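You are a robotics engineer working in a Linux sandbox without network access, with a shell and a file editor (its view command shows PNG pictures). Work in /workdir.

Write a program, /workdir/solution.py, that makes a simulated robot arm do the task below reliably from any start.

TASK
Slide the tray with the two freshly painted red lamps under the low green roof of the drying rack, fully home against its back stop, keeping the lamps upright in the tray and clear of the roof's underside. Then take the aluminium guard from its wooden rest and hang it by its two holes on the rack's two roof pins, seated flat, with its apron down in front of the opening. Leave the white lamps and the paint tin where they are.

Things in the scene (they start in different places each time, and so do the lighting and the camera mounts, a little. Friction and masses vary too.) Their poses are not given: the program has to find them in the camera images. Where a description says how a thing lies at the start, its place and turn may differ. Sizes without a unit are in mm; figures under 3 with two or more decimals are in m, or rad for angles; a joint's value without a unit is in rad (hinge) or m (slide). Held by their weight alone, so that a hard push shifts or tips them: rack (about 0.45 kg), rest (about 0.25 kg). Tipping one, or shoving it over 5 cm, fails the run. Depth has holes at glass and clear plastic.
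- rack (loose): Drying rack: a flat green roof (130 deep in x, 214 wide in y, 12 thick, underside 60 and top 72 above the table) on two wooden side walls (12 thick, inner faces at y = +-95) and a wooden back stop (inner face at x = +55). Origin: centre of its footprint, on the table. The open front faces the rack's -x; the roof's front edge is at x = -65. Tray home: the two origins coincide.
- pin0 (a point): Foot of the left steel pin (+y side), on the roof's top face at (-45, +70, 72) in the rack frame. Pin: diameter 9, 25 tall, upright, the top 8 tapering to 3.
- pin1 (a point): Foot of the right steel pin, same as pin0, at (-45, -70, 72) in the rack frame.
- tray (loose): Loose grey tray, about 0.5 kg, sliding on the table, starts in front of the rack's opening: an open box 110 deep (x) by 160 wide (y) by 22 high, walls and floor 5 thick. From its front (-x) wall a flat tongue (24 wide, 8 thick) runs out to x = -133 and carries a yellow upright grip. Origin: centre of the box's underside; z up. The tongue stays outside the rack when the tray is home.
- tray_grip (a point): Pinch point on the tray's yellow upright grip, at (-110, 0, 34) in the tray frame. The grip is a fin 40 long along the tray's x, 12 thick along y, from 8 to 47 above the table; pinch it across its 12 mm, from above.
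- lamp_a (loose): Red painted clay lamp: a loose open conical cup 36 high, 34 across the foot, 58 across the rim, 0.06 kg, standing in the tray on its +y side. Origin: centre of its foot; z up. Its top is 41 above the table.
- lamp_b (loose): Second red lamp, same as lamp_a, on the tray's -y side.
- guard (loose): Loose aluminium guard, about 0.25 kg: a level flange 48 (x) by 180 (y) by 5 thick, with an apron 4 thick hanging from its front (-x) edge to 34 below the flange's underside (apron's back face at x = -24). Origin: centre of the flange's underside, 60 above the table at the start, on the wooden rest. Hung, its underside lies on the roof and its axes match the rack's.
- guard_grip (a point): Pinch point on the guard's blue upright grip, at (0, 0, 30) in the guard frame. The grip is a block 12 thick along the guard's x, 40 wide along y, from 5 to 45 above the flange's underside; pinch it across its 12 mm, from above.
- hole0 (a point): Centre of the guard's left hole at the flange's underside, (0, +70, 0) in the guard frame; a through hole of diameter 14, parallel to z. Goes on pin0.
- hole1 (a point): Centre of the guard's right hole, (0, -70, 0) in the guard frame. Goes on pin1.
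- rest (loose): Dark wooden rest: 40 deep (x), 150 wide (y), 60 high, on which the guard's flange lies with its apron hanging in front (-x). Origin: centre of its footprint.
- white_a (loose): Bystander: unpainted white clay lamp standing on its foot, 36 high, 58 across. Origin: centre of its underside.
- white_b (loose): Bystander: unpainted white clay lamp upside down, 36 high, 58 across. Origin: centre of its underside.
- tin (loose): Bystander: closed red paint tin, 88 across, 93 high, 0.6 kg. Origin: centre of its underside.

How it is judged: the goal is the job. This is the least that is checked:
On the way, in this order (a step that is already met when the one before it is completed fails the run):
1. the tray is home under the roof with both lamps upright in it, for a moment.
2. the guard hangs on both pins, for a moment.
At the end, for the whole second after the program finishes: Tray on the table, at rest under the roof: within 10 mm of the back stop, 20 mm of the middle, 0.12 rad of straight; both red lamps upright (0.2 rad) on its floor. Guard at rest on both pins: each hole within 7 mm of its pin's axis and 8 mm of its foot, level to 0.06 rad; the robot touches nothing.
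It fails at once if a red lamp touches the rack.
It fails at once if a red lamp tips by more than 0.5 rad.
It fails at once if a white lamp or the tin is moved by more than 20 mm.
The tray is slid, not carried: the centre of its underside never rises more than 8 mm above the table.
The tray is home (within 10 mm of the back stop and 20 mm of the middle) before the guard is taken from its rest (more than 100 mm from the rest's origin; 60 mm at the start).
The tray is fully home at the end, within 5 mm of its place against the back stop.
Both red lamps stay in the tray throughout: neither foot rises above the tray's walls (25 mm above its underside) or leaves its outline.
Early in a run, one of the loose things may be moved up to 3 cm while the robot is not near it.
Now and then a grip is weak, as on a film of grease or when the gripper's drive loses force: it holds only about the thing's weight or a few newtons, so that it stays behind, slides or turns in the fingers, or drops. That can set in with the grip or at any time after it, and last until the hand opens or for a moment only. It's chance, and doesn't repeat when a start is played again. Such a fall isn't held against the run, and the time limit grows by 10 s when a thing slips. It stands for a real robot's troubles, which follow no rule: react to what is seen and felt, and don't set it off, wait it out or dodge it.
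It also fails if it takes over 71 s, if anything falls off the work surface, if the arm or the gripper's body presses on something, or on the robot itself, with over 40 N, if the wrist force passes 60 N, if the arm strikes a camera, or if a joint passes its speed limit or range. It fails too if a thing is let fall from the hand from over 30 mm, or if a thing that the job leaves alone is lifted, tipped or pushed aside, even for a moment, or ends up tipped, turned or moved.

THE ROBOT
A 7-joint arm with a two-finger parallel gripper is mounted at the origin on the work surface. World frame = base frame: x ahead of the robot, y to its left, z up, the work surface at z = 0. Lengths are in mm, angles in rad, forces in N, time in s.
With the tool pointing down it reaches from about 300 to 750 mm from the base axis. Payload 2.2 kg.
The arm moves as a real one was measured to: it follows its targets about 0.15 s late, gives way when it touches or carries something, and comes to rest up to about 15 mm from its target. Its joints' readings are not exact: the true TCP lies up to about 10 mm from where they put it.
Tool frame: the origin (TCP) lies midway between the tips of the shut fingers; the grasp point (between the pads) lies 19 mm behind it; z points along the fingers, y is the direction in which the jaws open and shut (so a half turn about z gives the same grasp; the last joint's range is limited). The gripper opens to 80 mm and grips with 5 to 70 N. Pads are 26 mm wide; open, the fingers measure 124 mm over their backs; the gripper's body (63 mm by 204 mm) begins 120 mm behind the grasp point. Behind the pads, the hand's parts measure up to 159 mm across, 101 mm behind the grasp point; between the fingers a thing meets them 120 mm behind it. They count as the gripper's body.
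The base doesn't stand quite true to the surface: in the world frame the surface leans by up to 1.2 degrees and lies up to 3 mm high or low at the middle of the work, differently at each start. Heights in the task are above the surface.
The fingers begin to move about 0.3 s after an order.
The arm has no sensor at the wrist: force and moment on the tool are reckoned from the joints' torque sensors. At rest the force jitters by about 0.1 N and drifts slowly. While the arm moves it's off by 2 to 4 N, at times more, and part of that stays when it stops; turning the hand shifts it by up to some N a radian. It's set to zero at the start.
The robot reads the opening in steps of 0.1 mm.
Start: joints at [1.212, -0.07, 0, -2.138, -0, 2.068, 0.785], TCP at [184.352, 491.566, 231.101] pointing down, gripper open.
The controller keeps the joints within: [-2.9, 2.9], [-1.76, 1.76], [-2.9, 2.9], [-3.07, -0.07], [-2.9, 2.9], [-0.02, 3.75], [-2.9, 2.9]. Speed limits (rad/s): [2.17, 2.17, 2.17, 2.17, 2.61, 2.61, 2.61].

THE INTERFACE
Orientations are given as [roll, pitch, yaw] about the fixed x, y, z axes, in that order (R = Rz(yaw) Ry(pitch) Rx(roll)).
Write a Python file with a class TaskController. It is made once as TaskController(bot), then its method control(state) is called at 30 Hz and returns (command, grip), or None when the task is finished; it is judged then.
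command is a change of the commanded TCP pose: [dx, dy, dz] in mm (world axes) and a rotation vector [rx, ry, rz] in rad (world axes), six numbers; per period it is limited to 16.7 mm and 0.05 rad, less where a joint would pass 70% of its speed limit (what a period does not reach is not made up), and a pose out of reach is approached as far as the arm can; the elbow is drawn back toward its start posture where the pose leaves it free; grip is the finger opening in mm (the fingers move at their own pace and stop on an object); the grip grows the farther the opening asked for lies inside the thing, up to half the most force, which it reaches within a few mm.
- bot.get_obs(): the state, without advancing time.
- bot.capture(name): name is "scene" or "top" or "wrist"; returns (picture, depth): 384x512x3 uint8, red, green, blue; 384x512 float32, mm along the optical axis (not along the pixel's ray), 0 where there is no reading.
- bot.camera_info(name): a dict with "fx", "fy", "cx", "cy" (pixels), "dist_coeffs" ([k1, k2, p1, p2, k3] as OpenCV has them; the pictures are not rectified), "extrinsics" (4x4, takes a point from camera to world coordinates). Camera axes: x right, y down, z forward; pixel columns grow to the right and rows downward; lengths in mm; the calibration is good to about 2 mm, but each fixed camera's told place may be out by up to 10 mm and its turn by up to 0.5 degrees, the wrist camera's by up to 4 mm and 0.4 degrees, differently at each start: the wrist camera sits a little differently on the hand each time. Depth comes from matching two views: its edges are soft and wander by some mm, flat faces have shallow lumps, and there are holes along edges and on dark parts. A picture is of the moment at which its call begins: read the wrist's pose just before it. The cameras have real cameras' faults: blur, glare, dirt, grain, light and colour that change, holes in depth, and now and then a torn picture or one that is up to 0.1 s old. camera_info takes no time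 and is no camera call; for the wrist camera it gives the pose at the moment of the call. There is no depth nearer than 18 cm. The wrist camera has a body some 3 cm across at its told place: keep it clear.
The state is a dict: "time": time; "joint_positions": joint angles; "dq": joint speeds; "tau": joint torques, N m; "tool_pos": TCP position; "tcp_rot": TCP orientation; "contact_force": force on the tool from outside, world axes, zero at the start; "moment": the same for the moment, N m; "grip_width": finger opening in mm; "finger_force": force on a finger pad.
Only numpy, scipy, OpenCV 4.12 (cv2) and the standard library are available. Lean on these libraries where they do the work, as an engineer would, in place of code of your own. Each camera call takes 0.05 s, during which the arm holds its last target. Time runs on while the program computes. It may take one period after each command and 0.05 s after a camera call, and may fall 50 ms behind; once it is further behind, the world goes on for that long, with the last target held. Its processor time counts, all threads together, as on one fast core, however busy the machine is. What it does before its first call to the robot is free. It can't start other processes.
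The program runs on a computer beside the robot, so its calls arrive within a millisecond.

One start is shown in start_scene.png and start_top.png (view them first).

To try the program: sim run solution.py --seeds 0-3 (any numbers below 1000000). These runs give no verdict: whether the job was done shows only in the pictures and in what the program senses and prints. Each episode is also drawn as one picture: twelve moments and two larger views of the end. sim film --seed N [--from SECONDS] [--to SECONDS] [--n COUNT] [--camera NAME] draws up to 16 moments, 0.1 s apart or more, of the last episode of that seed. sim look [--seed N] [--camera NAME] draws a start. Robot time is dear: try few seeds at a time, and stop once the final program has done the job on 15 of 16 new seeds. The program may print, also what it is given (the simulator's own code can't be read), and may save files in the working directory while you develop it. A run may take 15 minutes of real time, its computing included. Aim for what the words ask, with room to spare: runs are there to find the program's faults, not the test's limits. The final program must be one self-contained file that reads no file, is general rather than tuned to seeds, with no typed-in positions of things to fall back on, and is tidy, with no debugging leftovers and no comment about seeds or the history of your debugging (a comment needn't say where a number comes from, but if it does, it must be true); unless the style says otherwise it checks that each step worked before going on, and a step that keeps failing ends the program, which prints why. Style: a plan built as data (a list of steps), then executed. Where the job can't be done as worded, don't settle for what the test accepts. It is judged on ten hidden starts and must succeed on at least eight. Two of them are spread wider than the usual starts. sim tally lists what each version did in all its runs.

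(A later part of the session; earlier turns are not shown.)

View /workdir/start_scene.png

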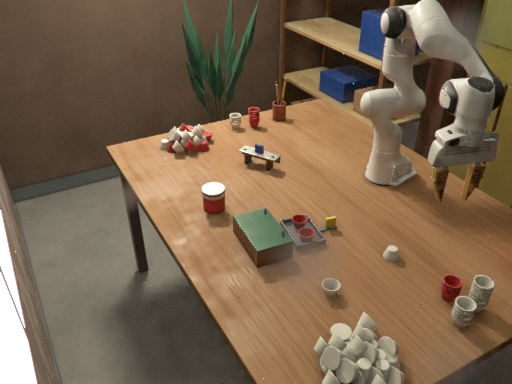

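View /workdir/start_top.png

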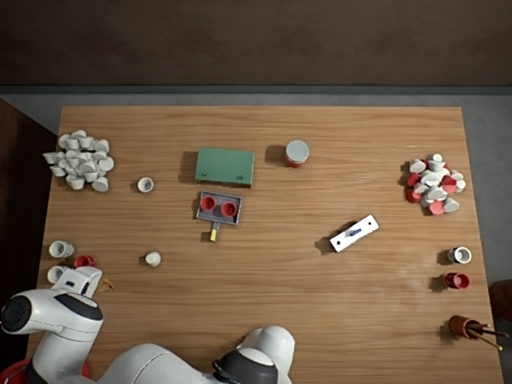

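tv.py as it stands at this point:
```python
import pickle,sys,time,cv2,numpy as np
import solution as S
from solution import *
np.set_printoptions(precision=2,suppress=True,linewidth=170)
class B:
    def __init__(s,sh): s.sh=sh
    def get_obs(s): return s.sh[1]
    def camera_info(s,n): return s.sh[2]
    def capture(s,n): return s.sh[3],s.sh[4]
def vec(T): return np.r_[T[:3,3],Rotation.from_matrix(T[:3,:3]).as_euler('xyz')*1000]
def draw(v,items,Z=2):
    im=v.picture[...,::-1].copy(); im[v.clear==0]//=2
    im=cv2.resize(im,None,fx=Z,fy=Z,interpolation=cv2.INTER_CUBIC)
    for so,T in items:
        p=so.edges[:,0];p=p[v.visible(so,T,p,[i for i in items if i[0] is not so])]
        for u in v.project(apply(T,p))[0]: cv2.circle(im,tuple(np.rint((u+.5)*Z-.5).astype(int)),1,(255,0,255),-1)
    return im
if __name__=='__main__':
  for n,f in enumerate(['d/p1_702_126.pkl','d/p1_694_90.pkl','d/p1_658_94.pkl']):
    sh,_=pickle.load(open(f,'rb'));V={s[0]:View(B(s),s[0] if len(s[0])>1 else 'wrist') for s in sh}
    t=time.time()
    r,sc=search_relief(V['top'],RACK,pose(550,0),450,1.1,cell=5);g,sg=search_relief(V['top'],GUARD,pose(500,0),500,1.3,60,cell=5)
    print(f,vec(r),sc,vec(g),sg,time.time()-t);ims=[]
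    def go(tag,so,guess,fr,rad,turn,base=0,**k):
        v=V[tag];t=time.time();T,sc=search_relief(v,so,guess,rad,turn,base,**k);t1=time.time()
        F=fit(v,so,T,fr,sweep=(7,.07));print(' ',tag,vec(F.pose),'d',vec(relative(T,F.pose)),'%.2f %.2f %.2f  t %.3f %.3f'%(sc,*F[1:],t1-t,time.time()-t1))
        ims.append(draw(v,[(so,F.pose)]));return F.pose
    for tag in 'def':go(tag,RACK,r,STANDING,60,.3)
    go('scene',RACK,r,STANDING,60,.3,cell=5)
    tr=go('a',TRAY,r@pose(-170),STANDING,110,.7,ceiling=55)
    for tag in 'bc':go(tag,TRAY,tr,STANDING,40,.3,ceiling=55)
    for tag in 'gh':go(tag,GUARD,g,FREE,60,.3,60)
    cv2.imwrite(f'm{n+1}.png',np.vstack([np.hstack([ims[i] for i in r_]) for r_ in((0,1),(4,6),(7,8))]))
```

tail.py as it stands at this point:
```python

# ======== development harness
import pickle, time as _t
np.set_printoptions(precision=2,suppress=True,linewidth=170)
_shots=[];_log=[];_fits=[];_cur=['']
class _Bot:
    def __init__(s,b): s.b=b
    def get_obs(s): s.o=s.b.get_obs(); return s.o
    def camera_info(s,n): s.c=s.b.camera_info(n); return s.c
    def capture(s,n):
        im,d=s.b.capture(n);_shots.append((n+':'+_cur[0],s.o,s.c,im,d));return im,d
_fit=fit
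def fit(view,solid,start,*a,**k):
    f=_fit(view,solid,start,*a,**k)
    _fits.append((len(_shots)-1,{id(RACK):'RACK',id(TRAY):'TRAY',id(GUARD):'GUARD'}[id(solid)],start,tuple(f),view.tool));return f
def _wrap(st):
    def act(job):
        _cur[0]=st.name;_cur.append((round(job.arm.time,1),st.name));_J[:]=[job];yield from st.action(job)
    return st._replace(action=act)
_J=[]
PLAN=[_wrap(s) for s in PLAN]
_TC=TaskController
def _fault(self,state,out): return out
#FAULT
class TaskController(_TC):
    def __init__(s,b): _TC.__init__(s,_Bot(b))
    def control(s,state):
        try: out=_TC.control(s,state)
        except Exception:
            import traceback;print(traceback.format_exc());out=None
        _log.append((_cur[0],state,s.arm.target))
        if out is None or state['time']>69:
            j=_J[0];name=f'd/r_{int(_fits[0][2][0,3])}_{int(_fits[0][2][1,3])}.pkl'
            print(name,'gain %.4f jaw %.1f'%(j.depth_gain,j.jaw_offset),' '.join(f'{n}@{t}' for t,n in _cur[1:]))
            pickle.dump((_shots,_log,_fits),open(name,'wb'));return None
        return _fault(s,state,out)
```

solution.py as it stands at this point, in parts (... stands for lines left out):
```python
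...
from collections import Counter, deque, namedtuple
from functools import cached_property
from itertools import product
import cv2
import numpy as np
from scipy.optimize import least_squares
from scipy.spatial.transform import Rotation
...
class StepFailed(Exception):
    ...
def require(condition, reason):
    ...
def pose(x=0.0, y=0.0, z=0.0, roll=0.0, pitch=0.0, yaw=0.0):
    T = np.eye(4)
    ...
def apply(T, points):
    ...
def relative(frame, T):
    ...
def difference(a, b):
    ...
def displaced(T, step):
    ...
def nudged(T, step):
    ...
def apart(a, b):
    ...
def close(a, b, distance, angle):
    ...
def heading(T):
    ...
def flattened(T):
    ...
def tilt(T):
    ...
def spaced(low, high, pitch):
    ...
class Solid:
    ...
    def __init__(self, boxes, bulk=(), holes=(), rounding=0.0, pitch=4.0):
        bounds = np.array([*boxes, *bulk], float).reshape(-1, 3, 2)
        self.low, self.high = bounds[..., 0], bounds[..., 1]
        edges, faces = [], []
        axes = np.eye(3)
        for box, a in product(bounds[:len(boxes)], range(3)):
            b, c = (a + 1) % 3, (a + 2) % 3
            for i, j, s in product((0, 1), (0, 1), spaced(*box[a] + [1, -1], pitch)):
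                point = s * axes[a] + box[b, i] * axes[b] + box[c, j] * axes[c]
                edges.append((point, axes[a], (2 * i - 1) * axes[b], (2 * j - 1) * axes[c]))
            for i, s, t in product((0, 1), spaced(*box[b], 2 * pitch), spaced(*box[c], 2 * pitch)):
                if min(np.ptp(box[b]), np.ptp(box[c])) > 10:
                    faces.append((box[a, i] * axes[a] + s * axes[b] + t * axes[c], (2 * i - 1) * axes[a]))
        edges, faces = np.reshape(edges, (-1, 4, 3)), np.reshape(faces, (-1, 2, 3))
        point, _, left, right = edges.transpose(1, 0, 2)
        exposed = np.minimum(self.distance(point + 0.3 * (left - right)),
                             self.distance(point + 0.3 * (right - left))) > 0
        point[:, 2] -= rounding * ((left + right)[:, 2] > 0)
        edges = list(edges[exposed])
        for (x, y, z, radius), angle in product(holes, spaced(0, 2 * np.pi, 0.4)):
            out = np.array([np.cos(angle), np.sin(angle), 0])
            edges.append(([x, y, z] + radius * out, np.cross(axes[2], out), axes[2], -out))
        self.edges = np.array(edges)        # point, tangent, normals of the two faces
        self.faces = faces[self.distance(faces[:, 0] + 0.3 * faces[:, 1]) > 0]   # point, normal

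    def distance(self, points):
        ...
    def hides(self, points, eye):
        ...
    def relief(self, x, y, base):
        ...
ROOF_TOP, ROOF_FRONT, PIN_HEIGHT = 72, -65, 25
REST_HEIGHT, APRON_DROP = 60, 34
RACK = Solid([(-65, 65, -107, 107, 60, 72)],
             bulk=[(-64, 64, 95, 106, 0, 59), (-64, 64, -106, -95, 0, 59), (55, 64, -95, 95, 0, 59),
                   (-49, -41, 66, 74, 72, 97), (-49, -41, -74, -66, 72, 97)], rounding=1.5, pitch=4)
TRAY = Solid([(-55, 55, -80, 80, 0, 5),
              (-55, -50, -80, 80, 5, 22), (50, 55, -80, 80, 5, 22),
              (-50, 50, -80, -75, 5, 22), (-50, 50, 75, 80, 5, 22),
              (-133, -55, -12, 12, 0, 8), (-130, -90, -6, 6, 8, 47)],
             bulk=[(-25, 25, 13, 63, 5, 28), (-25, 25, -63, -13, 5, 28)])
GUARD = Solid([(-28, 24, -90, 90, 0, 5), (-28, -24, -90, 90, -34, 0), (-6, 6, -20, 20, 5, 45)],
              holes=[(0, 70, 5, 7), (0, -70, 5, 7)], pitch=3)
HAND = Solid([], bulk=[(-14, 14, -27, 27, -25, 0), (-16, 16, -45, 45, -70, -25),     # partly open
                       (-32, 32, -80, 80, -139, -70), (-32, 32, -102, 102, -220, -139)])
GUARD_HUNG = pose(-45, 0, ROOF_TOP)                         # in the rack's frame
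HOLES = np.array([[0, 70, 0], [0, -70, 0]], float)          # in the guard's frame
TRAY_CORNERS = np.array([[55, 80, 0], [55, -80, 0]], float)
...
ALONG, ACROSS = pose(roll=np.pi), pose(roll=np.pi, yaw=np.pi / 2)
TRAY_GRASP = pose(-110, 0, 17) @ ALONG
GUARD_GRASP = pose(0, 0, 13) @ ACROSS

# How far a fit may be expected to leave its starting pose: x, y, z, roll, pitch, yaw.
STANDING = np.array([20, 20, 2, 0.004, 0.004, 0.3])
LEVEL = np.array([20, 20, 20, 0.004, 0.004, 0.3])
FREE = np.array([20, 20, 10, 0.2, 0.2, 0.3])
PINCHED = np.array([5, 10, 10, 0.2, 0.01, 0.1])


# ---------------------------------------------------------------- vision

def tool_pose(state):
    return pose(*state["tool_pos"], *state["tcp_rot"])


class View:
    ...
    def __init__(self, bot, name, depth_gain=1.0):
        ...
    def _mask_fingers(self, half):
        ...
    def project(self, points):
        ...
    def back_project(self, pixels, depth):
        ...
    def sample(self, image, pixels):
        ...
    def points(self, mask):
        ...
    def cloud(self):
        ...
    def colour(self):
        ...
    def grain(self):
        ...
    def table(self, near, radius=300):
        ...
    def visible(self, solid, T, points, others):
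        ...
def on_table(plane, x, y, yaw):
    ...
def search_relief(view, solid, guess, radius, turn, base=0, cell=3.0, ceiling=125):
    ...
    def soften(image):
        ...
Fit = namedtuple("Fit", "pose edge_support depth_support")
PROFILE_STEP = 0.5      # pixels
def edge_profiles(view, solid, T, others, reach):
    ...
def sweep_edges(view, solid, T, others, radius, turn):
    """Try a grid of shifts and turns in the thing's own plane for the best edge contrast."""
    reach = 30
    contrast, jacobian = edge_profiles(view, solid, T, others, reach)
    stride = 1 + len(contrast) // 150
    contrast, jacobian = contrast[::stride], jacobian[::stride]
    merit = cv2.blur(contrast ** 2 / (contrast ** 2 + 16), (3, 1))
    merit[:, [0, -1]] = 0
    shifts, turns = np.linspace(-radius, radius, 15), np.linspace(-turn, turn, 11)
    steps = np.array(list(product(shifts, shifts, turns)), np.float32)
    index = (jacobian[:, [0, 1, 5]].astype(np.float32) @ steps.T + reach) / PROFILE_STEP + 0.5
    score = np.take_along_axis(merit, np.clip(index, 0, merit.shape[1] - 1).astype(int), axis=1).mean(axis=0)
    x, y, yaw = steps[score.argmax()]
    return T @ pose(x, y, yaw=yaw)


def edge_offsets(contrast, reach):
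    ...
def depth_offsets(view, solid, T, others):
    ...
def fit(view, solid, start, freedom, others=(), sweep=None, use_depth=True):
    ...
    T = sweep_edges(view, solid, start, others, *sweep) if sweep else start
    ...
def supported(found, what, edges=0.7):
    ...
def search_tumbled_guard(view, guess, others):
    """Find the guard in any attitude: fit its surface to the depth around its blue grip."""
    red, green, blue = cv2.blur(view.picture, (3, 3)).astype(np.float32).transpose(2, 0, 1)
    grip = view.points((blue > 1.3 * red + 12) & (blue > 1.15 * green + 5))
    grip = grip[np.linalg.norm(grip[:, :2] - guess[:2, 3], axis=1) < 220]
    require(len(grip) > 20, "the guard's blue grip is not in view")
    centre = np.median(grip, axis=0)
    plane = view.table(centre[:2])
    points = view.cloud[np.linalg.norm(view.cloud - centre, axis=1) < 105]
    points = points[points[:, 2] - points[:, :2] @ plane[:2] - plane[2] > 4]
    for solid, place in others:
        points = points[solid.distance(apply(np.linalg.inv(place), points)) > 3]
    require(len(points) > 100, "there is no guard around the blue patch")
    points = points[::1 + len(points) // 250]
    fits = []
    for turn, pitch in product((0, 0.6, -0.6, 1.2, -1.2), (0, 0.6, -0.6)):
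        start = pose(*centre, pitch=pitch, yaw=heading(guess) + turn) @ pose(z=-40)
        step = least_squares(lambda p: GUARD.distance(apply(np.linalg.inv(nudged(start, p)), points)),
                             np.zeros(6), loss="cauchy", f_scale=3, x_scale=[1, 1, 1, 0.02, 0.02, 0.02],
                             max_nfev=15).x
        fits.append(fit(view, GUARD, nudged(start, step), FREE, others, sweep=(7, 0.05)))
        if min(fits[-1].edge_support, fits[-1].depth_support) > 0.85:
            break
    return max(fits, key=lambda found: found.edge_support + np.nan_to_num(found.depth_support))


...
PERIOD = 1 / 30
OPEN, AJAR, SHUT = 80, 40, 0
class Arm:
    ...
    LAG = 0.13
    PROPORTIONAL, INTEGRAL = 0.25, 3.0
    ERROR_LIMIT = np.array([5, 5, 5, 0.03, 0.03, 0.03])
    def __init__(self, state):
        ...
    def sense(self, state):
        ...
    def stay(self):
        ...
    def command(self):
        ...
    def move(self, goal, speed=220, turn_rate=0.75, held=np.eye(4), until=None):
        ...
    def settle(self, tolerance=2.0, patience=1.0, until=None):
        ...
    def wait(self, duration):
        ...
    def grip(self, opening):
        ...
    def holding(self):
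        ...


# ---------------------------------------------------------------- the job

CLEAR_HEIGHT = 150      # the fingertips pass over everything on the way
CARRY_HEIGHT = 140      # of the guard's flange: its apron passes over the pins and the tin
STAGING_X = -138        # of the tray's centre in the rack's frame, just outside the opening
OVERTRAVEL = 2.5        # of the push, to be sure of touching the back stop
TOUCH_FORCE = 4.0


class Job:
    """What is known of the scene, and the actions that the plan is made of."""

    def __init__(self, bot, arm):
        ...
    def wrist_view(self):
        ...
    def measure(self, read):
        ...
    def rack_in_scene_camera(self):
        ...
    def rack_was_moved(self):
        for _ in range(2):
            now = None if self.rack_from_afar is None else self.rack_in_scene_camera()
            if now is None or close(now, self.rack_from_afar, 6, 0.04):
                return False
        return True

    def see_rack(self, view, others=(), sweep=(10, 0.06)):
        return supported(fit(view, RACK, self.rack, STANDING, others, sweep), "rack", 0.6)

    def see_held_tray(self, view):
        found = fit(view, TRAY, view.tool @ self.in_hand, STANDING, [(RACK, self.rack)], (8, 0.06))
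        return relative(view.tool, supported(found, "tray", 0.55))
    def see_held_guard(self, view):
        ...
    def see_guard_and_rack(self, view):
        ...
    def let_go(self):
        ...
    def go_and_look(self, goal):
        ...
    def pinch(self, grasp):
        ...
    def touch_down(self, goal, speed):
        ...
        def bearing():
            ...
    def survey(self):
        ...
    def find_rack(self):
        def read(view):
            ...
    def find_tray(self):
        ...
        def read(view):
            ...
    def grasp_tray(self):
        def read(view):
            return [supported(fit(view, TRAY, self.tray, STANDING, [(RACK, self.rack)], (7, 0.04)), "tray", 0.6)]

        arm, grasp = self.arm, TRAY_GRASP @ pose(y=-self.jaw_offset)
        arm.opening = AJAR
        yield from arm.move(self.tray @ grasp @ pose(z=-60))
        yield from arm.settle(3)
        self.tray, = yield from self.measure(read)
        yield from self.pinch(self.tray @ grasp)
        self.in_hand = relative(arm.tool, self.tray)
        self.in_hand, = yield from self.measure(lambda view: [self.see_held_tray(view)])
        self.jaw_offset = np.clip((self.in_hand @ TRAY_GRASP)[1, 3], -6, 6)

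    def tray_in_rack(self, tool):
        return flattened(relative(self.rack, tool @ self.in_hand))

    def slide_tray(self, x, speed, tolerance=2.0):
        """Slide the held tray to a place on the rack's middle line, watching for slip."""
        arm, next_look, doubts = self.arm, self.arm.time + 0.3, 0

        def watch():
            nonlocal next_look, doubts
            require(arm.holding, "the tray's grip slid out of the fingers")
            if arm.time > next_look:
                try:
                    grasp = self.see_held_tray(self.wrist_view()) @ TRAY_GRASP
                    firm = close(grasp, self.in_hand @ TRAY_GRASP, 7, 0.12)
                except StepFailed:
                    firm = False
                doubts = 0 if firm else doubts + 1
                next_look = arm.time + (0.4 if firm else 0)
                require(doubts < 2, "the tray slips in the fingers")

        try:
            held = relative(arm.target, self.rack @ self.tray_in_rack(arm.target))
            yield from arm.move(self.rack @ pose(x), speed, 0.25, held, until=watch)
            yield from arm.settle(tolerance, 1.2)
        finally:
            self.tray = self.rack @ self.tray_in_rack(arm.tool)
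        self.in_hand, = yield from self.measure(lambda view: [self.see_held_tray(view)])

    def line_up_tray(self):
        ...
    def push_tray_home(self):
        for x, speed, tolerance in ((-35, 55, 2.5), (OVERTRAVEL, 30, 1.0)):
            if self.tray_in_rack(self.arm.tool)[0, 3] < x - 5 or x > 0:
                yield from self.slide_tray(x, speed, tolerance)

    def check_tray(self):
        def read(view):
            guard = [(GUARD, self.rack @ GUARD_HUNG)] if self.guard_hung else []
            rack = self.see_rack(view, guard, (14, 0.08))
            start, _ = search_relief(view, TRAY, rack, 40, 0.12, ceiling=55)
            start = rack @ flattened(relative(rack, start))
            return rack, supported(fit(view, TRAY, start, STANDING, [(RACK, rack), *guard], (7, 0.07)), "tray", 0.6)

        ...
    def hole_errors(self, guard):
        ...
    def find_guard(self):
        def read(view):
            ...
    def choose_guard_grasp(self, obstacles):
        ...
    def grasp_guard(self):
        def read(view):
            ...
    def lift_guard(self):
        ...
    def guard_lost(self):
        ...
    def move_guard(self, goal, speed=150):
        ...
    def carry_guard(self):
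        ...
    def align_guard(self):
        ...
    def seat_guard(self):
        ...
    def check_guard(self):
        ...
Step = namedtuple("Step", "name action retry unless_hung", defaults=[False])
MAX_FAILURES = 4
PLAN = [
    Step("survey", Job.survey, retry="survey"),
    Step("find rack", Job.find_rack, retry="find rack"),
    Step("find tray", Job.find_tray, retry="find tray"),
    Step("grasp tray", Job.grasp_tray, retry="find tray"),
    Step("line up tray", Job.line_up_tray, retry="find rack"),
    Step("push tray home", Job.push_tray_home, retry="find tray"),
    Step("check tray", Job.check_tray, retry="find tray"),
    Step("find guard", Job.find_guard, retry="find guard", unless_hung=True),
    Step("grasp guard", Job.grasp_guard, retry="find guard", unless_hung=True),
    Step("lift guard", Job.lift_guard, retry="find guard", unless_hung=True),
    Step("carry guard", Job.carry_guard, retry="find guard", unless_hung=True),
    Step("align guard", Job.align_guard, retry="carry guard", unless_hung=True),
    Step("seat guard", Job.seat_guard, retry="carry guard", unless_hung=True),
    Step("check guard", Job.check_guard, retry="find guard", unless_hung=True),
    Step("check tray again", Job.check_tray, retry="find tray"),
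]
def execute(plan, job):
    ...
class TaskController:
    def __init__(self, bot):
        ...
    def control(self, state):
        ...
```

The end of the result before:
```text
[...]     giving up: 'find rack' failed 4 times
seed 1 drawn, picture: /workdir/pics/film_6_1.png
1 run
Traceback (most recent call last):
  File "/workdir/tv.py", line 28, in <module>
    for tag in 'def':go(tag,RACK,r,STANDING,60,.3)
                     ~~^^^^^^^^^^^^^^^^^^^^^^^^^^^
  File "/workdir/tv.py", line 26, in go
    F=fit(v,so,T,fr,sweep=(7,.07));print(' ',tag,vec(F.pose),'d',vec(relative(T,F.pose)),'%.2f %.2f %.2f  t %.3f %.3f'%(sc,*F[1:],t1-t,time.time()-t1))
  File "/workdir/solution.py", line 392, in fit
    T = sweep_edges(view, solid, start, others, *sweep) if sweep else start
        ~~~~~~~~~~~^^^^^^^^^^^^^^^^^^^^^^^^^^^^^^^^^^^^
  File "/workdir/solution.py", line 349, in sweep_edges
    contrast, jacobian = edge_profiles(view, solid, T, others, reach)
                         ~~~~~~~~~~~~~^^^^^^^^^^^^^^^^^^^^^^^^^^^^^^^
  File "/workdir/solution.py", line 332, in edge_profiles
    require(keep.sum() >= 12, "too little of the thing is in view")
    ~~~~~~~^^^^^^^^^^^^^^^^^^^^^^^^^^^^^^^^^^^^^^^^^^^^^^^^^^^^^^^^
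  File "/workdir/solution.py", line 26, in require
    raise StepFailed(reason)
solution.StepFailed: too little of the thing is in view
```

```bash
cd /workdir; cat > ed.py <<'E'
class Ed:
    def __init__(s): s.s=open('solution.py').read()
    def __call__(s,a,b):
        assert s.s.count(a)==1,(s.s.count(a),a)
        s.s=s.s.replace(a,b);open('solution.py','w').write(s.s)
rep=Ed()
E
python3 - <<'E'
from ed import rep
rep("        point[:, 2] -= rounding * ((left + right)[:, 2] > 0)\n","")
rep("        self.low, self.high = bounds","        bounds[:len(boxes), 2, 1] -= rounding\n        self.low, self.high = bounds")
rep("        self.faces = faces[","        faces[:, 0, 2] += rounding * (faces[:, 1, 2] > 0)\n        self.faces = faces[")
rep("place), points)) > 3]","place), points)) > 4]")
E
wc -l solution.py; OMP_NUM_THREADS=1 python3 tv.py | cut -c1-150 && cat solution.py tail.py > dev.py
```

```text
952 solution.py
d/p1_702_126.pkl [705.   125.    -8.18  10.04  17.48 162.98] 0.8741313 [ 506.15 -265.39   53.04   10.21   17.41  203.15] 0.84272873 0.1668963432312011
  d [711.81 103.78   3.82 -10.98  -3.39 171.56] d [ 0.76 -0.32 -1.8   0.12 -0.05  8.76] 0.90 1.00 1.00  t 0.036 0.105
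  e [712.66 100.36   4.59 -13.8   -3.04 169.58] d [ -6.58  -8.27  -0.79  -0.11   0.67 -78.92] 0.56 1.00 1.00  t 0.035 0.013
  f [713.3   99.38   5.03 -14.62  -2.97 167.92] d [ -5.47  -6.47  -0.67  -0.22   0.52 -80.58] 0.65 1.00 1.00  t 0.036 0.013
  scene [705.9  108.77 -15.81   8.84  15.14 180.02] d [-5.04 -5.49 -0.89 -0.72 -0.16 17.2 ] 0.72 0.64 0.63  t 0.029 0.016
  a [556.61  69.79   6.01  -9.77  -3.81 130.72] d [ 1.51  2.27 -1.08 -0.13 -0.8  50.26] 0.45 0.99 0.80  t 0.075 0.017
  b [555.01  72.11   7.01  -6.45  -1.82 133.48] d [ 1.3  -0.86 -0.85  0.08  0.45  2.81] 0.52 0.99 0.85  t 0.032 0.015
  c [554.21  73.06   6.6   -5.64  -1.92 135.46] d [ 3.6  -0.2  -0.96 -0.24  0.5   4.79] 0.50 0.96 0.88  t 0.033 0.015
  g [ 510.59 -287.3    67.    -18.28   13.46  155.24] d [ 0.78 -2.46 -0.56  4.7   3.45 38.1 ] 0.81 0.98 0.97  t 0.034 0.014
  h [ 510.55 -285.85   67.03  -17.41   14.5   154.68] d [ 3.25 -7.28 -0.64  4.76  5.56 37.58] 0.52 0.96 0.98  t 0.034 0.014
d/p1_694_90.pkl [695.    85.     0.08  -2.63  12.23   0.  ] 0.8762482 [ 495.75 -319.84   63.62   -2.17   12.64   40.63] 0.87480384 0.14743638038635254
  d [701.2   79.63   8.95  -5.19  -7.21 -58.11] d [ 0.15  0.65 -0.27 -0.13 -0.14 27.58] 0.88 1.00 1.00  t 0.032 0.015
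  e [705.1   92.39   8.46  -8.76  -7.2  -58.79] d [ -4.9    1.39  -0.38  -0.29   0.46 -58.82] 0.66 0.68 0.93  t 0.037 0.014
  f [705.    79.68   8.65  -8.94  -7.06 -59.94] d [ -5.    -8.32  -0.29   0.19   0.49 -59.97] 0.72 1.00 1.00  t 0.034 0.014
  scene [704.98  87.08   0.86   0.2    7.93 -39.62] d [ 0.24 -2.91 -1.68  0.45  0.18 46.07] 0.71 0.88 0.55  t 0.025 0.017
  a [ 554.61   98.76    9.97   -1.39   -7.51 -132.94] d [ 2.27  2.16  0.05  0.51 -0.12 31.74] 0.35 0.98 0.76  t 0.078 0.019
  b [ 552.87  101.34   11.69    2.68   -6.1  -129.61] d [ 4.28  0.15  0.25  0.64 -0.08  3.35] 0.43 0.99 0.79  t 0.034 0.015
  c [ 552.08  102.22   11.46    4.35   -6.26 -128.4 ] d [ 6.75 -1.67  0.06  1.1  -0.19  4.55] 0.35 0.98 0.80  t 0.033 0.016
  g [ 502.39 -324.48   68.71  -22.38   11.43   51.75] d [ 0.1  -2.94  0.18 -1.3   3.44 11.17] 0.84 1.00 0.97  t 0.035 0.014
  h [ 502.57 -322.7    69.16  -24.9     6.22   54.21] d [ 0.18 -7.1   0.19 -4.89 -0.63 13.55] 0.61 0.94 0.97  t 0.038 0.013
d/p1_658_94.pkl [ 655.     95.     -1.58   -7.21   -3.62 -162.96] 0.8910131 [ 429.85 -204.54   60.22   -7.9    -1.62  121.87] 0.8319579 0.156794309616
  d [ 668.13   83.71    1.53  -16.69  -32.61 -197.9 ] d [  0.92   0.93  -2.4   -0.56  -0.29 -34.86] 0.88 1.00 0.99  t 0.033 0.015
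  e [ 676.58   92.17    2.55  -11.51  -38.11 -200.09] d [ -2.47  -0.21  -1.29  -0.51   1.17 -36.97] 0.69 0.69 0.94  t 0.034 0.014
  f [ 675.35   81.33    3.3   -11.85  -38.71 -201.16] d [ -2.88  -5.19  -0.99  -0.15   0.77 -38.04] 0.76 0.89 1.00  t 0.035 0.014
  scene [ 659.99   85.1     0.73   -8.28   -7.93 -189.48] d [ 1.2  -4.75 -0.5   0.77 -0.69 59.21] 0.67 0.96 0.56  t 0.027 0.018
  a [ 516.47  149.86    0.24   -6.13  -32.75 -361.02] d [  0.11  -2.82  -1.01   0.32  -0.36 -33.19] 0.46 0.94 0.83  t 0.078 0.019
  b [ 514.17  153.22    1.22   -1.18  -29.5  -357.01] d [ 0.5   0.58 -0.93  0.64  0.37  4.34] 0.50 0.97 0.95  t 0.034 0.018
  c [ 513.22  154.23    0.66   -0.17  -28.39 -357.11] d [ 3.11 -0.55 -1.02  0.92  0.26  4.24] 0.45 0.93 0.96  t 0.033 0.016
  g [ 448.28 -213.31   60.92  -23.86  -24.1    63.46] d [ 1.84 -4.39 -1.03  4.03  0.53 27.34] 0.83 0.98 0.96  t 0.035 0.016
  h [ 449.33 -211.45   61.47  -21.33  -59.17   38.96] d [  6.53  -8.06  -0.54   4.42 -32.79  87.68] 0.56 0.54 0.94  t 0.033 0.015
```

```bash
cd /workdir; python3 - <<'E'
from ed import rep
rep("    reach = 30\n","    reach = 40\n")
rep("merit = cv2.blur(contrast ** 2 / (contrast ** 2 + 16), (3, 1))","merit = cv2.blur(cv2.dilate(contrast ** 2 / (contrast ** 2 + 16), np.ones((1, 3))), (3, 1))")
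rep("np.linspace(-radius, radius, 15), np.linspace(-turn, turn, 11)","spaced(-radius, radius, 1.1), spaced(-turn, turn, 0.013)")
rep("np.array(list(product(shifts, shifts, turns)), np.float32)","np.stack(np.meshgrid(shifts, shifts, turns), axis=-1, dtype=np.float32).reshape(-1, 3)")
s=rep.s.replace("(7, 0.07)","WIDE").replace("(7, 0.04)","NARROW").replace("(7, 0.05)","WIDE").replace("(8, 0.06)","(9, 0.07)").replace("sweep=(10, 0.06)","sweep=WIDE").replace("guard, (14, 0.08))","guard)").replace("others=(), sweep=WIDE):\n        return supported(fit(view, RACK, self.rack, STANDING, others, sweep)","others=()):\n        return supported(fit(view, RACK, self.rack, STANDING, others, WIDE)")
rep.s=s
rep("0.2, 0.01, 0.1])\n","0.2, 0.01, 0.1])\n# Radius and turn of the search for edges that comes before a fit.\nNARROW, WIDE = (7, 0.04), (14, 0.1)\n")
E
sed -i 's/sweep=(7,.07)/sweep=WIDE/' tv.py; OMP_NUM_THREADS=1 python3 tv.py | cut -c1-150 && cat solution.py tail.py > dev.py;  sim run dev.py --seeds 1
```

```text
d/p1_702_126.pkl [705.   125.    -8.18  10.04  17.48 162.98] 0.8741313 [ 506.15 -265.39   53.04   10.21   17.41  203.15] 0.84272873 0.160231351852417
  d [711.82 103.78   3.82 -11.    -3.39 171.58] d [ 0.76 -0.33 -1.8   0.1  -0.05  8.78] 0.90 1.00 1.00  t 0.035 0.106
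  e [712.66 100.36   4.58 -13.78  -3.03 169.55] d [ -6.58  -8.26  -0.8   -0.09   0.68 -78.95] 0.56 1.00 1.00  t 0.035 0.015
  f [713.29  99.38   5.03 -14.61  -2.97 167.77] d [ -5.47  -6.47  -0.67  -0.21   0.51 -80.73] 0.65 1.00 1.00  t 0.034 0.017
  scene [705.86 108.51 -15.91   8.91  15.11 179.39] d [-5.13 -5.74 -1.   -0.64 -0.2  16.56] 0.72 0.64 0.62  t 0.028 0.022
  a [556.61  69.79   6.01  -9.77  -3.81 130.7 ] d [ 1.51  2.27 -1.08 -0.13 -0.8  50.24] 0.45 0.99 0.80  t 0.076 0.024
  b [555.01  72.11   7.01  -6.45  -1.85 133.48] d [ 1.3  -0.86 -0.86  0.08  0.42  2.82] 0.52 0.99 0.85  t 0.031 0.022
  c [554.21  73.06   6.6   -5.64  -1.93 135.47] d [ 3.6  -0.2  -0.96 -0.24  0.49  4.81] 0.50 0.96 0.88  t 0.031 0.024
  g [ 510.59 -287.3    67.01  -18.1    13.47  155.21] d [ 0.79 -2.46 -0.56  4.88  3.47 38.07] 0.81 0.98 0.97  t 0.032 0.022
  h [ 510.55 -285.85   67.03  -17.41   14.51  154.65] d [ 3.25 -7.28 -0.64  4.76  5.58 37.55] 0.52 0.97 0.98  t 0.032 0.021
d/p1_694_90.pkl [695.    85.     0.08  -2.63  12.23   0.  ] 0.8762482 [ 495.75 -319.84   63.62   -2.17   12.64   40.63] 0.87480384 0.1553206443786621
  d [701.2   79.63   8.95  -5.2   -7.21 -58.11] d [ 0.15  0.65 -0.27 -0.15 -0.14 27.57] 0.88 1.00 1.00  t 0.033 0.016
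  e [704.37  80.52   8.62  -8.72  -7.05 -58.99] d [ -5.63 -10.48  -0.32  -0.25   0.61 -59.01] 0.66 0.95 1.00  t 0.033 0.016
  f [705.01  79.7    8.65  -8.92  -7.07 -59.89] d [ -4.99  -8.3   -0.29   0.22   0.48 -59.92] 0.72 1.00 1.00  t 0.033 0.017
  scene [704.98  87.04   0.84   0.21   7.92 -40.53] d [ 0.25 -2.95 -1.71  0.46  0.17 45.16] 0.71 0.88 0.55  t 0.025 0.021
  a [ 554.61   98.76    9.96   -1.39   -7.52 -132.9 ] d [ 2.27  2.16  0.05  0.51 -0.13 31.78] 0.35 0.98 0.76  t 0.075 0.022
  b [ 552.87  101.34   11.69    2.67   -6.1  -129.58] d [ 4.28  0.15  0.24  0.64 -0.09  3.33] 0.43 0.99 0.79  t 0.031 0.018
  c [ 552.08  102.22   11.47    4.34   -6.28 -128.38] d [ 6.75 -1.66  0.07  1.1  -0.22  4.53] 0.35 0.98 0.80  t 0.032 0.019
  g [ 502.39 -324.49   68.71  -22.26   11.36   51.74] d [ 0.1  -2.95  0.18 -1.18  3.37 11.17] 0.84 0.99 0.97  t 0.032 0.017
  h [ 502.57 -322.7    69.16  -24.89    6.21   54.21] d [ 0.18 -7.1   0.19 -4.88 -0.65 13.55] 0.61 0.93 0.97  t 0.032 0.016
d/p1_658_94.pkl [ 655.     95.     -1.58   -7.21   -3.62 -162.96] 0.8910131 [ 429.85 -204.54   60.22   -7.9    -1.62  121.87] 0.8319579 0.157089710235
  d [ 668.13   83.71    1.52  -16.7   -32.6  -197.88] d [  0.92   0.93  -2.41  -0.56  -0.28 -34.84] 0.88 1.00 0.99  t 0.032 0.018
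  e [ 674.53   82.34    2.77  -11.05  -38.33 -198.44] d [ -2.89 -10.24  -1.19   0.01   0.93 -35.33] 0.69 0.89 1.00  t 0.034 0.018
  f [ 675.36   81.41    3.29  -11.85  -38.72 -201.2 ] d [ -2.88  -5.1   -1.    -0.15   0.76 -38.08] 0.76 0.89 1.00  t 0.035 0.018
  scene [ 660.     85.09    0.74   -8.29   -7.95 -189.4 ] d [ 1.2  -4.75 -0.5   0.76 -0.72 59.29] 0.67 0.94 0.57  t 0.025 0.022
  a [ 516.47  149.84    0.24   -6.12  -32.71 -361.12] d [  0.11  -2.84  -1.02   0.32  -0.33 -33.29] 0.46 0.94 0.82  t 0.077 0.023
  b [ 514.17  153.22    1.21   -1.21  -29.51 -357.01] d [ 0.5   0.6  -0.94  0.61  0.37  4.45] 0.50 0.97 0.95  t 0.032 0.020
  c [ 513.22  154.23    0.65   -0.17  -28.37 -357.14] d [ 3.11 -0.54 -1.03  0.92  0.28  4.31] 0.45 0.92 0.96  t 0.033 0.020
  g [ 448.28 -213.3    60.92  -24.12  -24.19   63.42] d [ 1.84 -4.38 -1.04  3.77  0.45 27.29] 0.83 0.98 0.96  t 0.032 0.018
  h [ 447.76 -211.7    61.12  -23.95  -23.46   65.21] d [  4.96  -8.39  -0.85   2.48   2.22 114.84] 0.56 0.96 0.98  t 0.032 0.018
seed 1: stopped at 50.22 s: the program stopped with an error, or used up its computing time (50.22 s, 0.4 s of it while the program computed)
  peaks (forces smoothed over 0.04 s; joint_speed as a share of its limit): {'wrist_N': 5.23, 'joint_speed': 0.48}
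  printed:
    Traceback (most recent call last):
      File "/workdir/dev.py", line 989, in control
        pickle.dump((_shots,_log,_fits),open(name,'wb'));return None
        ~~~~~~~~~~~^^^^^^^^^^^^^^^^^^^^^^^^^^^^^^^^^^^^^
    OSError: [Errno 27] File too large
    18.1 s: 'push tray home' failed: too little of the thing is in view
    26.1 s: 'grasp tray' failed: too little of the thing is in view
    34.1 s: 'grasp tray' failed: too little of the thing is in view
    42.2 s: 'grasp tray' failed: too little of the thing is in view
    50.2 s: 'grasp tray' failed: too little of the thing is in view
    giving up: 'grasp tray' failed 4 times
    d/r_714_101.pkl gain 1.0073 jaw -1.6 survey@0.0 find rack@0.2 find tray@4.2 grasp tray@6.4 line up tray@11.3 push tray home@12.5 find tray@18.1 grasp tray@21.2 find tray@26.1 grasp tray@29.2 find tray@34.1 grasp tray@37.3 find tray@42.2 grasp tray@45.3
seed 1 drawn, picture: /workdir/pics/film_7_1.png
1 run
```

View /workdir/pics/film_7_1.png

```bash
cd /workdir; ls -la d; sim film --seed 1 --from 9 --to 25 --n 12 --camera wrist
```

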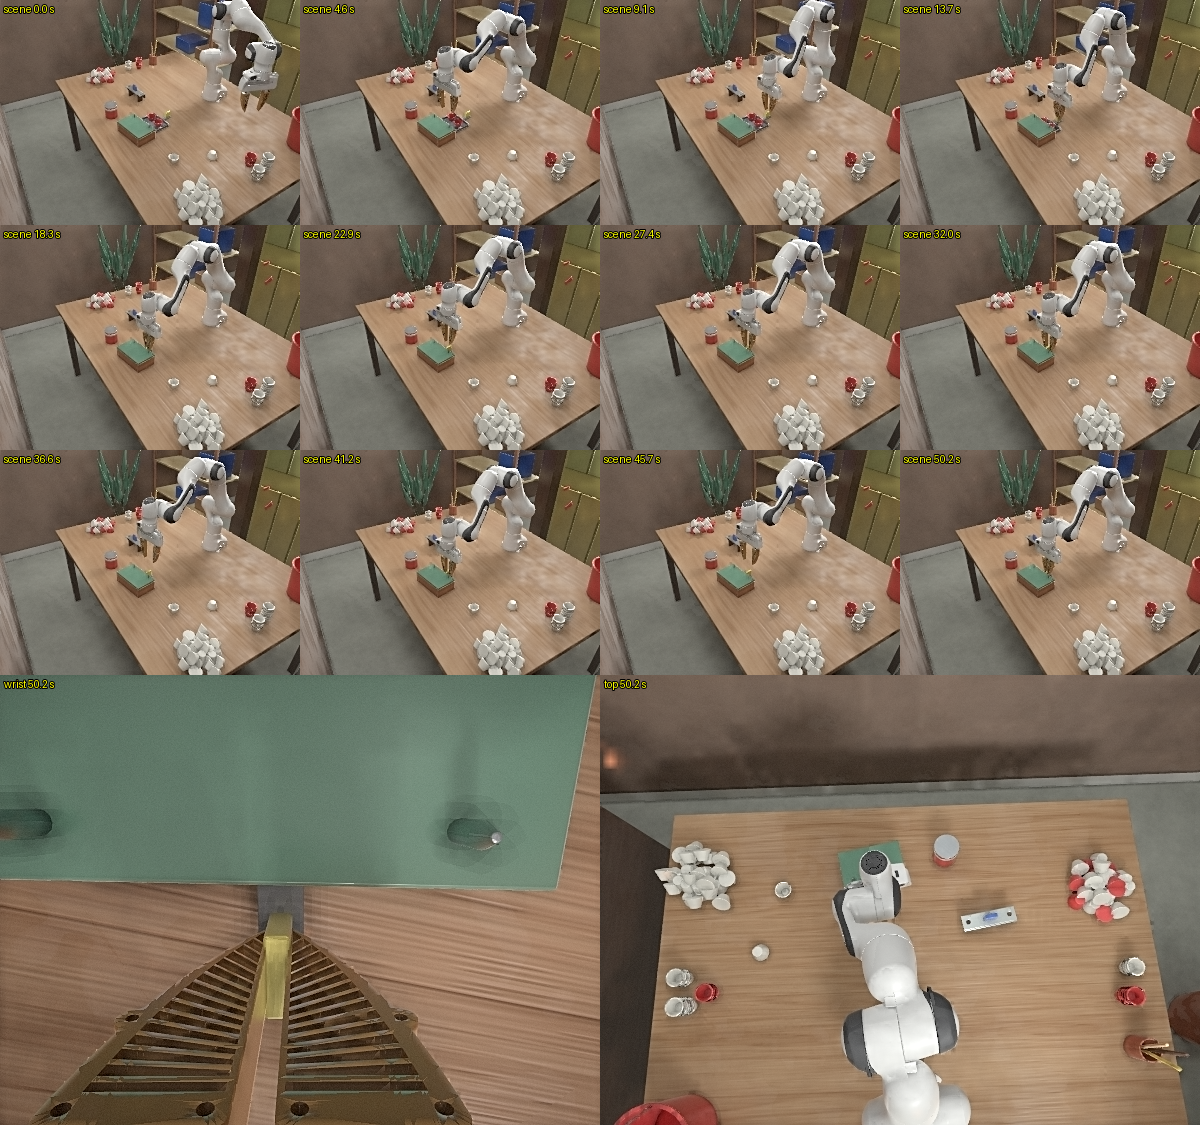

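```text
total 111364
drwxr-xr-x 2 agent agent     4096 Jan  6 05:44 .
drwxr-xr-x 4 agent agent     4096 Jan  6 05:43 ..
-rw-r--r-- 1 agent agent  4130770 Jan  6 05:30 p0.pkl
-rw-r--r-- 1 agent agent 14258374 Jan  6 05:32 p1_658_94.pkl
-rw-r--r-- 1 agent agent 14258374 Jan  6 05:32 p1_694_90.pkl
-rw-r--r-- 1 agent agent 14258374 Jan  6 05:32 p1_702_126.pkl
-rw-r--r-- 1 agent agent 67108864 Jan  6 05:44 r_714_101.pkl
picture: /workdir/pics/part_0_1.png
```

View /workdir/pics/part_0_1.png

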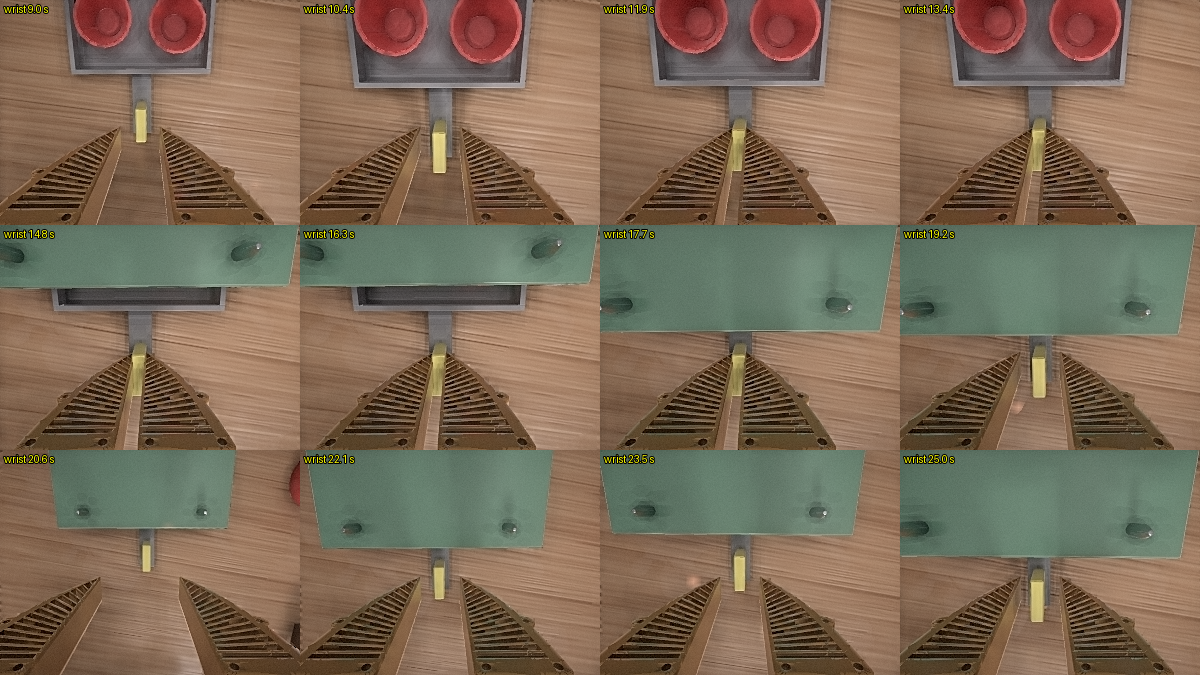

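```bash
cd /workdir; rm d/r_*; python3 - <<'E'
from ed import rep
rep("    x, y, yaw = steps[score.argmax()]","    x, y, yaw = steps[(score - 0.001 * np.linalg.norm(steps * [1, 1, 80], axis=1)).argmax()]")
rep("OVERTRAVEL =","LAST_SIGHT_X = -35      # a little further in, the roof hides the held tray from the wrist camera\nOVERTRAVEL =")
rep("""        self.in_hand = relative(arm.tool, self.tray)
        self.in_hand, = yield from self.measure(lambda view: [self.see_held_tray(view)])
        self.jaw_offset = np.clip((self.in_hand @ TRAY_GRASP)[1, 3], -6, 6)
""","""        self.in_hand = relative(arm.tool, self.tray)
        if self.held_tray_in_sight():
            self.in_hand, = yield from self.measure(lambda view: [self.see_held_tray(view)])
            self.jaw_offset = np.clip((self.in_hand @ TRAY_GRASP)[1, 3], -6, 6)
""")
rep("""    def slide_tray(""","""    def held_tray_in_sight(self):
        return self.tray_in_rack(self.arm.tool)[0, 3] < LAST_SIGHT_X + 10

    def slide_tray(""")
rep("if arm.time > next_look:","if arm.time > next_look and self.held_tray_in_sight():")
rep("""(arm.tool)
        self.in_hand, = yield from self.measure(lambda view: [self.see_held_tray(view)])
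""","""(arm.tool)
        if self.held_tray_in_sight():
            self.in_hand, = yield from self.measure(lambda view: [self.see_held_tray(view)])
""")
rep("""        for x, speed, tolerance in ((-35, 55, 2.5), (OVERTRAVEL, 30, 1.0)):
            if self.tray_in_rack(self.arm.tool)[0, 3] < x - 5 or x > 0:
                yield from self.slide_tray(x, speed, tolerance)
""","""        if self.tray_in_rack(self.arm.tool)[0, 3] < LAST_SIGHT_X - 5:
            yield from self.slide_tray(LAST_SIGHT_X, 55, 3.0)
        # The roof's edge is now under the camera; the tray tells the height of the table.
        self.rack = self.rack @ pose(z=relative(self.rack, self.arm.tool @ self.in_hand)[2, 3])
        self.rack, = yield from self.measure(lambda view: [self.see_rack(view)])
        yield from self.slide_tray(OVERTRAVEL, 30, 1.0)
""")
s=open('tail.py').read()
s=s.replace("s.c,im,d));","s.c,im,(d*20).astype(np.uint16)));").replace("pickle.dump((_shots,_log,_fits),open(name,'wb'));","pickle.dump((_log,_fits,len(_shots)),open(name,'wb'));[pickle.dump(_shots[i:i+50],open(name+str(i//50),'wb')) for i in range(0,len(_shots),50)];")
open('tail.py','w').write(s)
E
cat > an.py <<'E'
import pickle,sys
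from tv import *
def load(name):
    log,fits,n=pickle.load(open(name,'rb'));sh=[]
    for i in range(0,n,50): sh+=pickle.load(open(name+str(i//50),'rb'))
    return log,fits,[s[:4]+(s[4].astype(np.float32)/20,) for s in sh]
def view(s,g=1.): return View(B(s),s[0].split(':')[0],g)
if __name__=='__main__':
    log,fits,sh=load(sys.argv[1])
    if len(sys.argv)==2:
        for i,n,st,f,tool in fits: print(i,'%.1f'%sh[i][1]['time'],sh[i][0][6:].ljust(16),n.ljust(5),vec(f[0]).round(1),'moved',vec(relative(st,f[0])).round(1),'%.2f %.2f'%f[1:])
    elif sys.argv[2]=='log':
        for n,st,T in log[::4]:
            if float(sys.argv[3])<st['time']<float(sys.argv[4]): print('%.1f'%st['time'],n[:12].ljust(12),st['tool_pos'].round(1),'e',(difference(T,tool_pose(st))*[1,1,1,1e3,1e3,1e3]).round(1),'F',st['contact_force'].round(1),'%.1f %.1f'%(st['grip_width'],st['finger_force']))
    else:
        ims=[draw(view(sh[int(k)]),list({n:(getattr(S,n),f[0]) for i,n,st,f,_ in fits if i==int(k)}.values())) for k in sys.argv[2:]]
        if len(ims)%2: ims.append(ims[0]*0)
        cv2.imwrite('m.png',np.vstack([np.hstack(ims[i:i+2]) for i in range(0,len(ims),2)]))
E
cat solution.py tail.py > dev.py;  sim run dev.py --seeds 1; python3 an.py d/r_*.pkl
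```

```text
seed 1: ran (43.49 s, 0.49 s of it while the program computed)
  peaks (forces smoothed over 0.04 s; joint_speed as a share of its limit): {'wrist_N': 5.25, 'joint_speed': 0.68}
  printed:
    tray: 0.5 mm from the back stop, -1.6 mm aside, turned -0.001 rad
    guard: holes 2.3 mm off the pins, 0.7 mm up, leaning 0.010 rad
    tray: 0.7 mm from the back stop, -1.4 mm aside, turned 0.000 rad
    42.0 s: the tray is home and the guard hangs on its pins
    d/r_714_101.pkl gain 1.0071 jaw -1.5 survey@0.0 find rack@0.2 find tray@4.1 grasp tray@6.3 line up tray@11.3 push tray home@12.5 check tray@16.6 find guard@19.8 grasp guard@22.9 lift guard@26.9 carry guard@27.9 align guard@31.4 seat guard@34.3 check guard@36.2 check tray again@39.0
seed 1 drawn, picture: /workdir/pics/film_8_1.png
1 run
1 4.0 find rack        RACK  [711.7 102.3   4.1 -12.6  -1.5 170.2] moved [ -2.    1.8  -1.6   0.4   0.5 -29.7] 1.00 nan
2 4.1 find rack        RACK  [712.1 102.4   3.4 -12.9  -2.2 170.2] moved [ -1.6   1.8  -0.7   0.    0.  -29.6] 1.00 nan
3 4.2 find rack        RACK  [705.6 107.2 -16.8   9.    8.9 186.6] moved [-7.1 -4.1 -1.1 -0.9  0.1 16.5] 0.66 0.62
4 6.2 find tray        TRAY  [556.   70.3   5.1  -8.8  -3.  132. ] moved [ 0.6 -1.2  0.4  0.  -0.2  1.8] 1.00 0.83
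5 6.3 find tray        TRAY  [556.1  70.2   5.1  -8.9  -2.9 132.7] moved [ 0.6 -1.3  0.4  0.  -0.2  2.6] 0.99 0.83
6 8.4 grasp tray       TRAY  [554.3  72.5   6.   -8.4  -2.9 136.5] moved [-1.4  2.4  0.9  0.5 -0.   4.1] 0.99 0.81
7 8.4 grasp tray       TRAY  [554.3  72.4   6.   -8.   -3.  135.9] moved [-1.4  2.4  0.9  0.8 -0.1  3.5] 0.94 0.81
8 11.2 grasp tray       TRAY  [552.9  73.6   6.   -7.8  -3.4 133.1] moved [-1.2  1.3  0.   0.4 -0.4 -3. ] 0.98 1.00
9 11.3 grasp tray       TRAY  [552.9  73.6   6.   -7.5  -3.3 133. ] moved [-1.2  1.3  0.   0.6 -0.3 -3.1] 0.96 1.00
10 11.6 line up tray     TRAY  [553.   73.6   6.   -7.1  -3.7 134.5] moved [-0.  -0.1 -0.   0.4 -0.3 -0.4] 0.99 1.00
11 12.4 line up tray     TRAY  [575.6  80.3   5.7  -8.4  -1.9 182.6] moved [ 0.   0.6  0.2  0.4 -0.3  6.4] 0.98 1.00
12 12.5 line up tray     TRAY  [575.6  80.3   5.7  -8.5  -1.7 182.7] moved [ 0.   0.6  0.2  0.3 -0.2  6.5] 0.99 1.00
13 12.5 line up tray     RACK  [705.2 107.2 -17.1   5.4  14.7 188.2] moved [-7.4 -4.  -2.5 -0.8 -0.1 18. ] 0.65 0.61
14 12.8 push tray home   TRAY  [575.8  80.3   5.8  -7.9  -2.2 182.6] moved [-0.   0.  -0.   0.4 -0.2  0.1] 0.99 1.00
15 13.2 push tray home   TRAY  [590.6  82.1   6.4  -8.7  -4.9 182.2] moved [-0.2  0.  -1.2  0.2  0.6  0.1] 0.97 1.00
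16 13.6 push tray home   TRAY  [619.4  87.    5.8  -7.9  -4.4 181.3] moved [-0.1 -0.1 -0.8  0.2  0.3 -0.1] 0.99 1.00
17 14.1 push tray home   TRAY  [649.5  92.2   5.5  -7.5  -3.9 180.6] moved [-0.  -0.2 -0.6 -0.1 -0.1 -0.3] 0.97 1.00
18 14.5 push tray home   TRAY  [672.7  95.8   5.2  -6.9  -2.6 174.1] moved [-0.1 -0.2 -0.5  0.  -0.  -1.1] 0.98 1.00
19 14.8 push tray home   TRAY  [680.1  96.8   4.9  -7.   -1.7 170.4] moved [-0.1 -0.2 -0.3 -0.1 -0.2 -0.8] 0.99 1.00
20 14.9 push tray home   TRAY  [680.1  96.8   4.9  -7.1  -1.5 169.9] moved [-0.1 -0.2 -0.3 -0.2 -0.  -1.1] 0.99 1.00
21 14.9 push tray home   RACK  [709.7 106.4   4.9 -12.7  -2.2 175.5] moved [-1.4  4.3 -0.  -0.  -0.4  5.4] 0.98 nan
22 15.0 push tray home   RACK  [710.  104.7   4.9 -12.7  -2.2 175.6] moved [-1.4  2.6 -0.  -0.  -0.4  5.4] 0.95 nan
23 15.3 push tray home   TRAY  [680.1  96.8   4.8  -7.1  -1.6 169.6] moved [ 0.  -0.  -0.1 -0.1  0.   0. ] 0.97 1.00
24 19.7 check tray       RACK  [715.3 104.3   3.9 -12.6  -2.4 167.6] moved [ 5.2 -2.2 -1.   0.1 -0.1 -8. ] 1.00 1.00
24 19.7 check tray       TRAY  [715.1 102.7   3.8 -12.4  -2.5 165.8] moved [ 0.4  7.4 -0.2  0.1 -0.1 78.3] 1.00 1.00
25 19.8 check tray       RACK  [715.3 104.3   4.  -12.4  -2.4 166.9] moved [ 5.1 -2.2 -0.9  0.3 -0.1 -8.7] 1.00 1.00
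25 19.8 check tray       TRAY  [715.1 102.7   4.  -12.3  -2.6 165.8] moved [ 0.5  7.4 -0.1  0.1 -0.1 78.9] 1.00 1.00
26 22.9 find guard       GUARD [ 510.6 -288.2   65.5  -26.4   14.1  154.4] moved [ 0.7 -3.4  0.5 -3.   3.7 32.5] 1.00 0.95
27 22.9 find guard       GUARD [ 510.2 -288.2   65.4  -27.1   11.9  149.9] moved [ 0.3 -3.4  0.5 -3.7  1.8 28. ] 0.99 0.98
28 24.2 grasp guard      GUARD [ 510.8 -286.1   65.8  -26.4   16.7  156.9] moved [0.7 2.  0.4 0.3 3.5 4.8] 0.96 0.98
29 24.2 grasp guard      GUARD [ 510.9 -286.1   65.8  -26.5   15.   157. ] moved [0.7 2.  0.4 0.2 1.8 4.9] 0.97 0.98
30 26.9 lift guard       GUARD [ 511.1 -284.8   65.7  -20.9   14.2  159.3] moved [0.  1.7 0.1 7.4 0.8 3.2] 0.91 0.96
31 27.0 lift guard       GUARD [ 511.1 -284.8   65.6  -19.6   13.4  159.2] moved [-0.   1.7  0.   8.6  0.2  3.1] 0.91 0.96
32 27.9 lift guard       GUARD [ 509.2 -283.7   81.9  -21.6   11.5  160.5] moved [-0.1  1.7  0.1  7.5  0.3  3.8] 0.93 0.98
33 27.9 lift guard       GUARD [ 508.9 -283.6   81.4  -17.7   12.7  160.6] moved [-0.1  1.7 -0.2 11.1  0.9  3.6] 0.92 0.98
34 32.4 align guard      GUARD [668.9  95.7 143.4 -21.4   3.8 158.4] moved [-0.1  0.1 -0.   2.1  1.1 -2.7] 0.98 1.00
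34 32.4 align guard      RACK  [716.1 101.1   3.4 -12.6  -2.3 166.3] moved [ 0.2 -3.3 -0.6 -0.1  0.1 -0.9] 1.00 1.00
35 32.5 align guard      GUARD [667.6  96.3 143.7 -22.    4.2 157.5] moved [-0.1  0.1  0.  -0.5  0.6 -2.2] 0.96 1.00
35 32.5 align guard      RACK  [716.5 101.1   3.2 -12.8  -2.4 167.3] moved [ 0.6 -3.4 -0.8 -0.3 -0.   0. ] 1.00 1.00
36 34.2 align guard      GUARD [671.4  94.9 107.3 -18.9 -12.  166.4] moved [ 0.  -0.   0.2 -6.1  0.9 -0.5] 0.98 0.99
36 34.2 align guard      RACK  [715.7 101.7   3.1 -12.9  -2.4 167.2] moved [-0.5  0.7 -0.2 -0.2 -0.1  0.4] 1.00 1.00
37 34.3 align guard      GUARD [671.5  94.9 107.4 -18.1 -12.2 166.6] moved [ 0.   0.   0.1 -5.3  1.  -0.3] 0.98 0.99
37 34.3 align guard      RACK  [715.7 101.7   3.1 -12.9  -2.4 167.5] moved [-0.5  0.7 -0.1 -0.2 -0.   0.7] 1.00 1.00
38 36.1 seat guard       GUARD [672.3  95.3  75.3 -15.2   2.6 167.6] moved [ 0.  -0.1  0.2 -1.9  0.5  0. ] 0.92 0.98
39 36.2 seat guard       GUARD [672.5  95.3  75.  -12.2   2.  167.7] moved [-0.  -0.1 -0.   1.1  1.   0.1] 0.93 0.98
40 38.7 check guard      GUARD [674.4  92.6  74.7 -16.4   6.9 165.3] moved [ 1.4 -3.1 -0.5 -2.7  5.2 -2.3] 0.97 0.97
41 38.8 check guard      GUARD [674.4  92.6  74.6 -18.8   6.7 165.7] moved [ 1.4 -3.  -0.5 -5.2  5.  -1.9] 0.98 0.97
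42 38.9 check guard      RACK  [716.8  99.2   2.3 -13.7  -2.2 165.4] moved [ 0.7 -2.6 -0.8 -0.8  0.2 -1.9] 1.00 1.00
43 39.0 check guard      RACK  [716.8  99.2   2.4 -13.5  -2.3 165.5] moved [ 0.7 -2.6 -0.8 -0.6  0.2 -1.8] 1.00 1.00
44 41.9 check tray again RACK  [715.2 104.4   3.8 -13.1  -2.2 168.2] moved [-0.7  5.4  1.5  0.4 -0.   2.7] 0.98 0.93
44 41.9 check tray again TRAY  [714.7 102.9   3.5 -12.6  -2.4 168.2] moved [ 2.2 -1.9 -0.3  0.6 -0.1  0.1] 0.97 1.00
45 42.0 check tray again RACK  [715.2 104.4   3.8 -13.2  -2.2 167.5] moved [-0.7  5.3  1.5  0.4 -0.   2. ] 0.98 0.93
45 42.0 check tray again TRAY  [714.7 102.9   3.7 -12.5  -2.3 168.1] moved [-0.7 -1.4 -0.1  0.7 -0.1  0.7] 0.97 1.00
```

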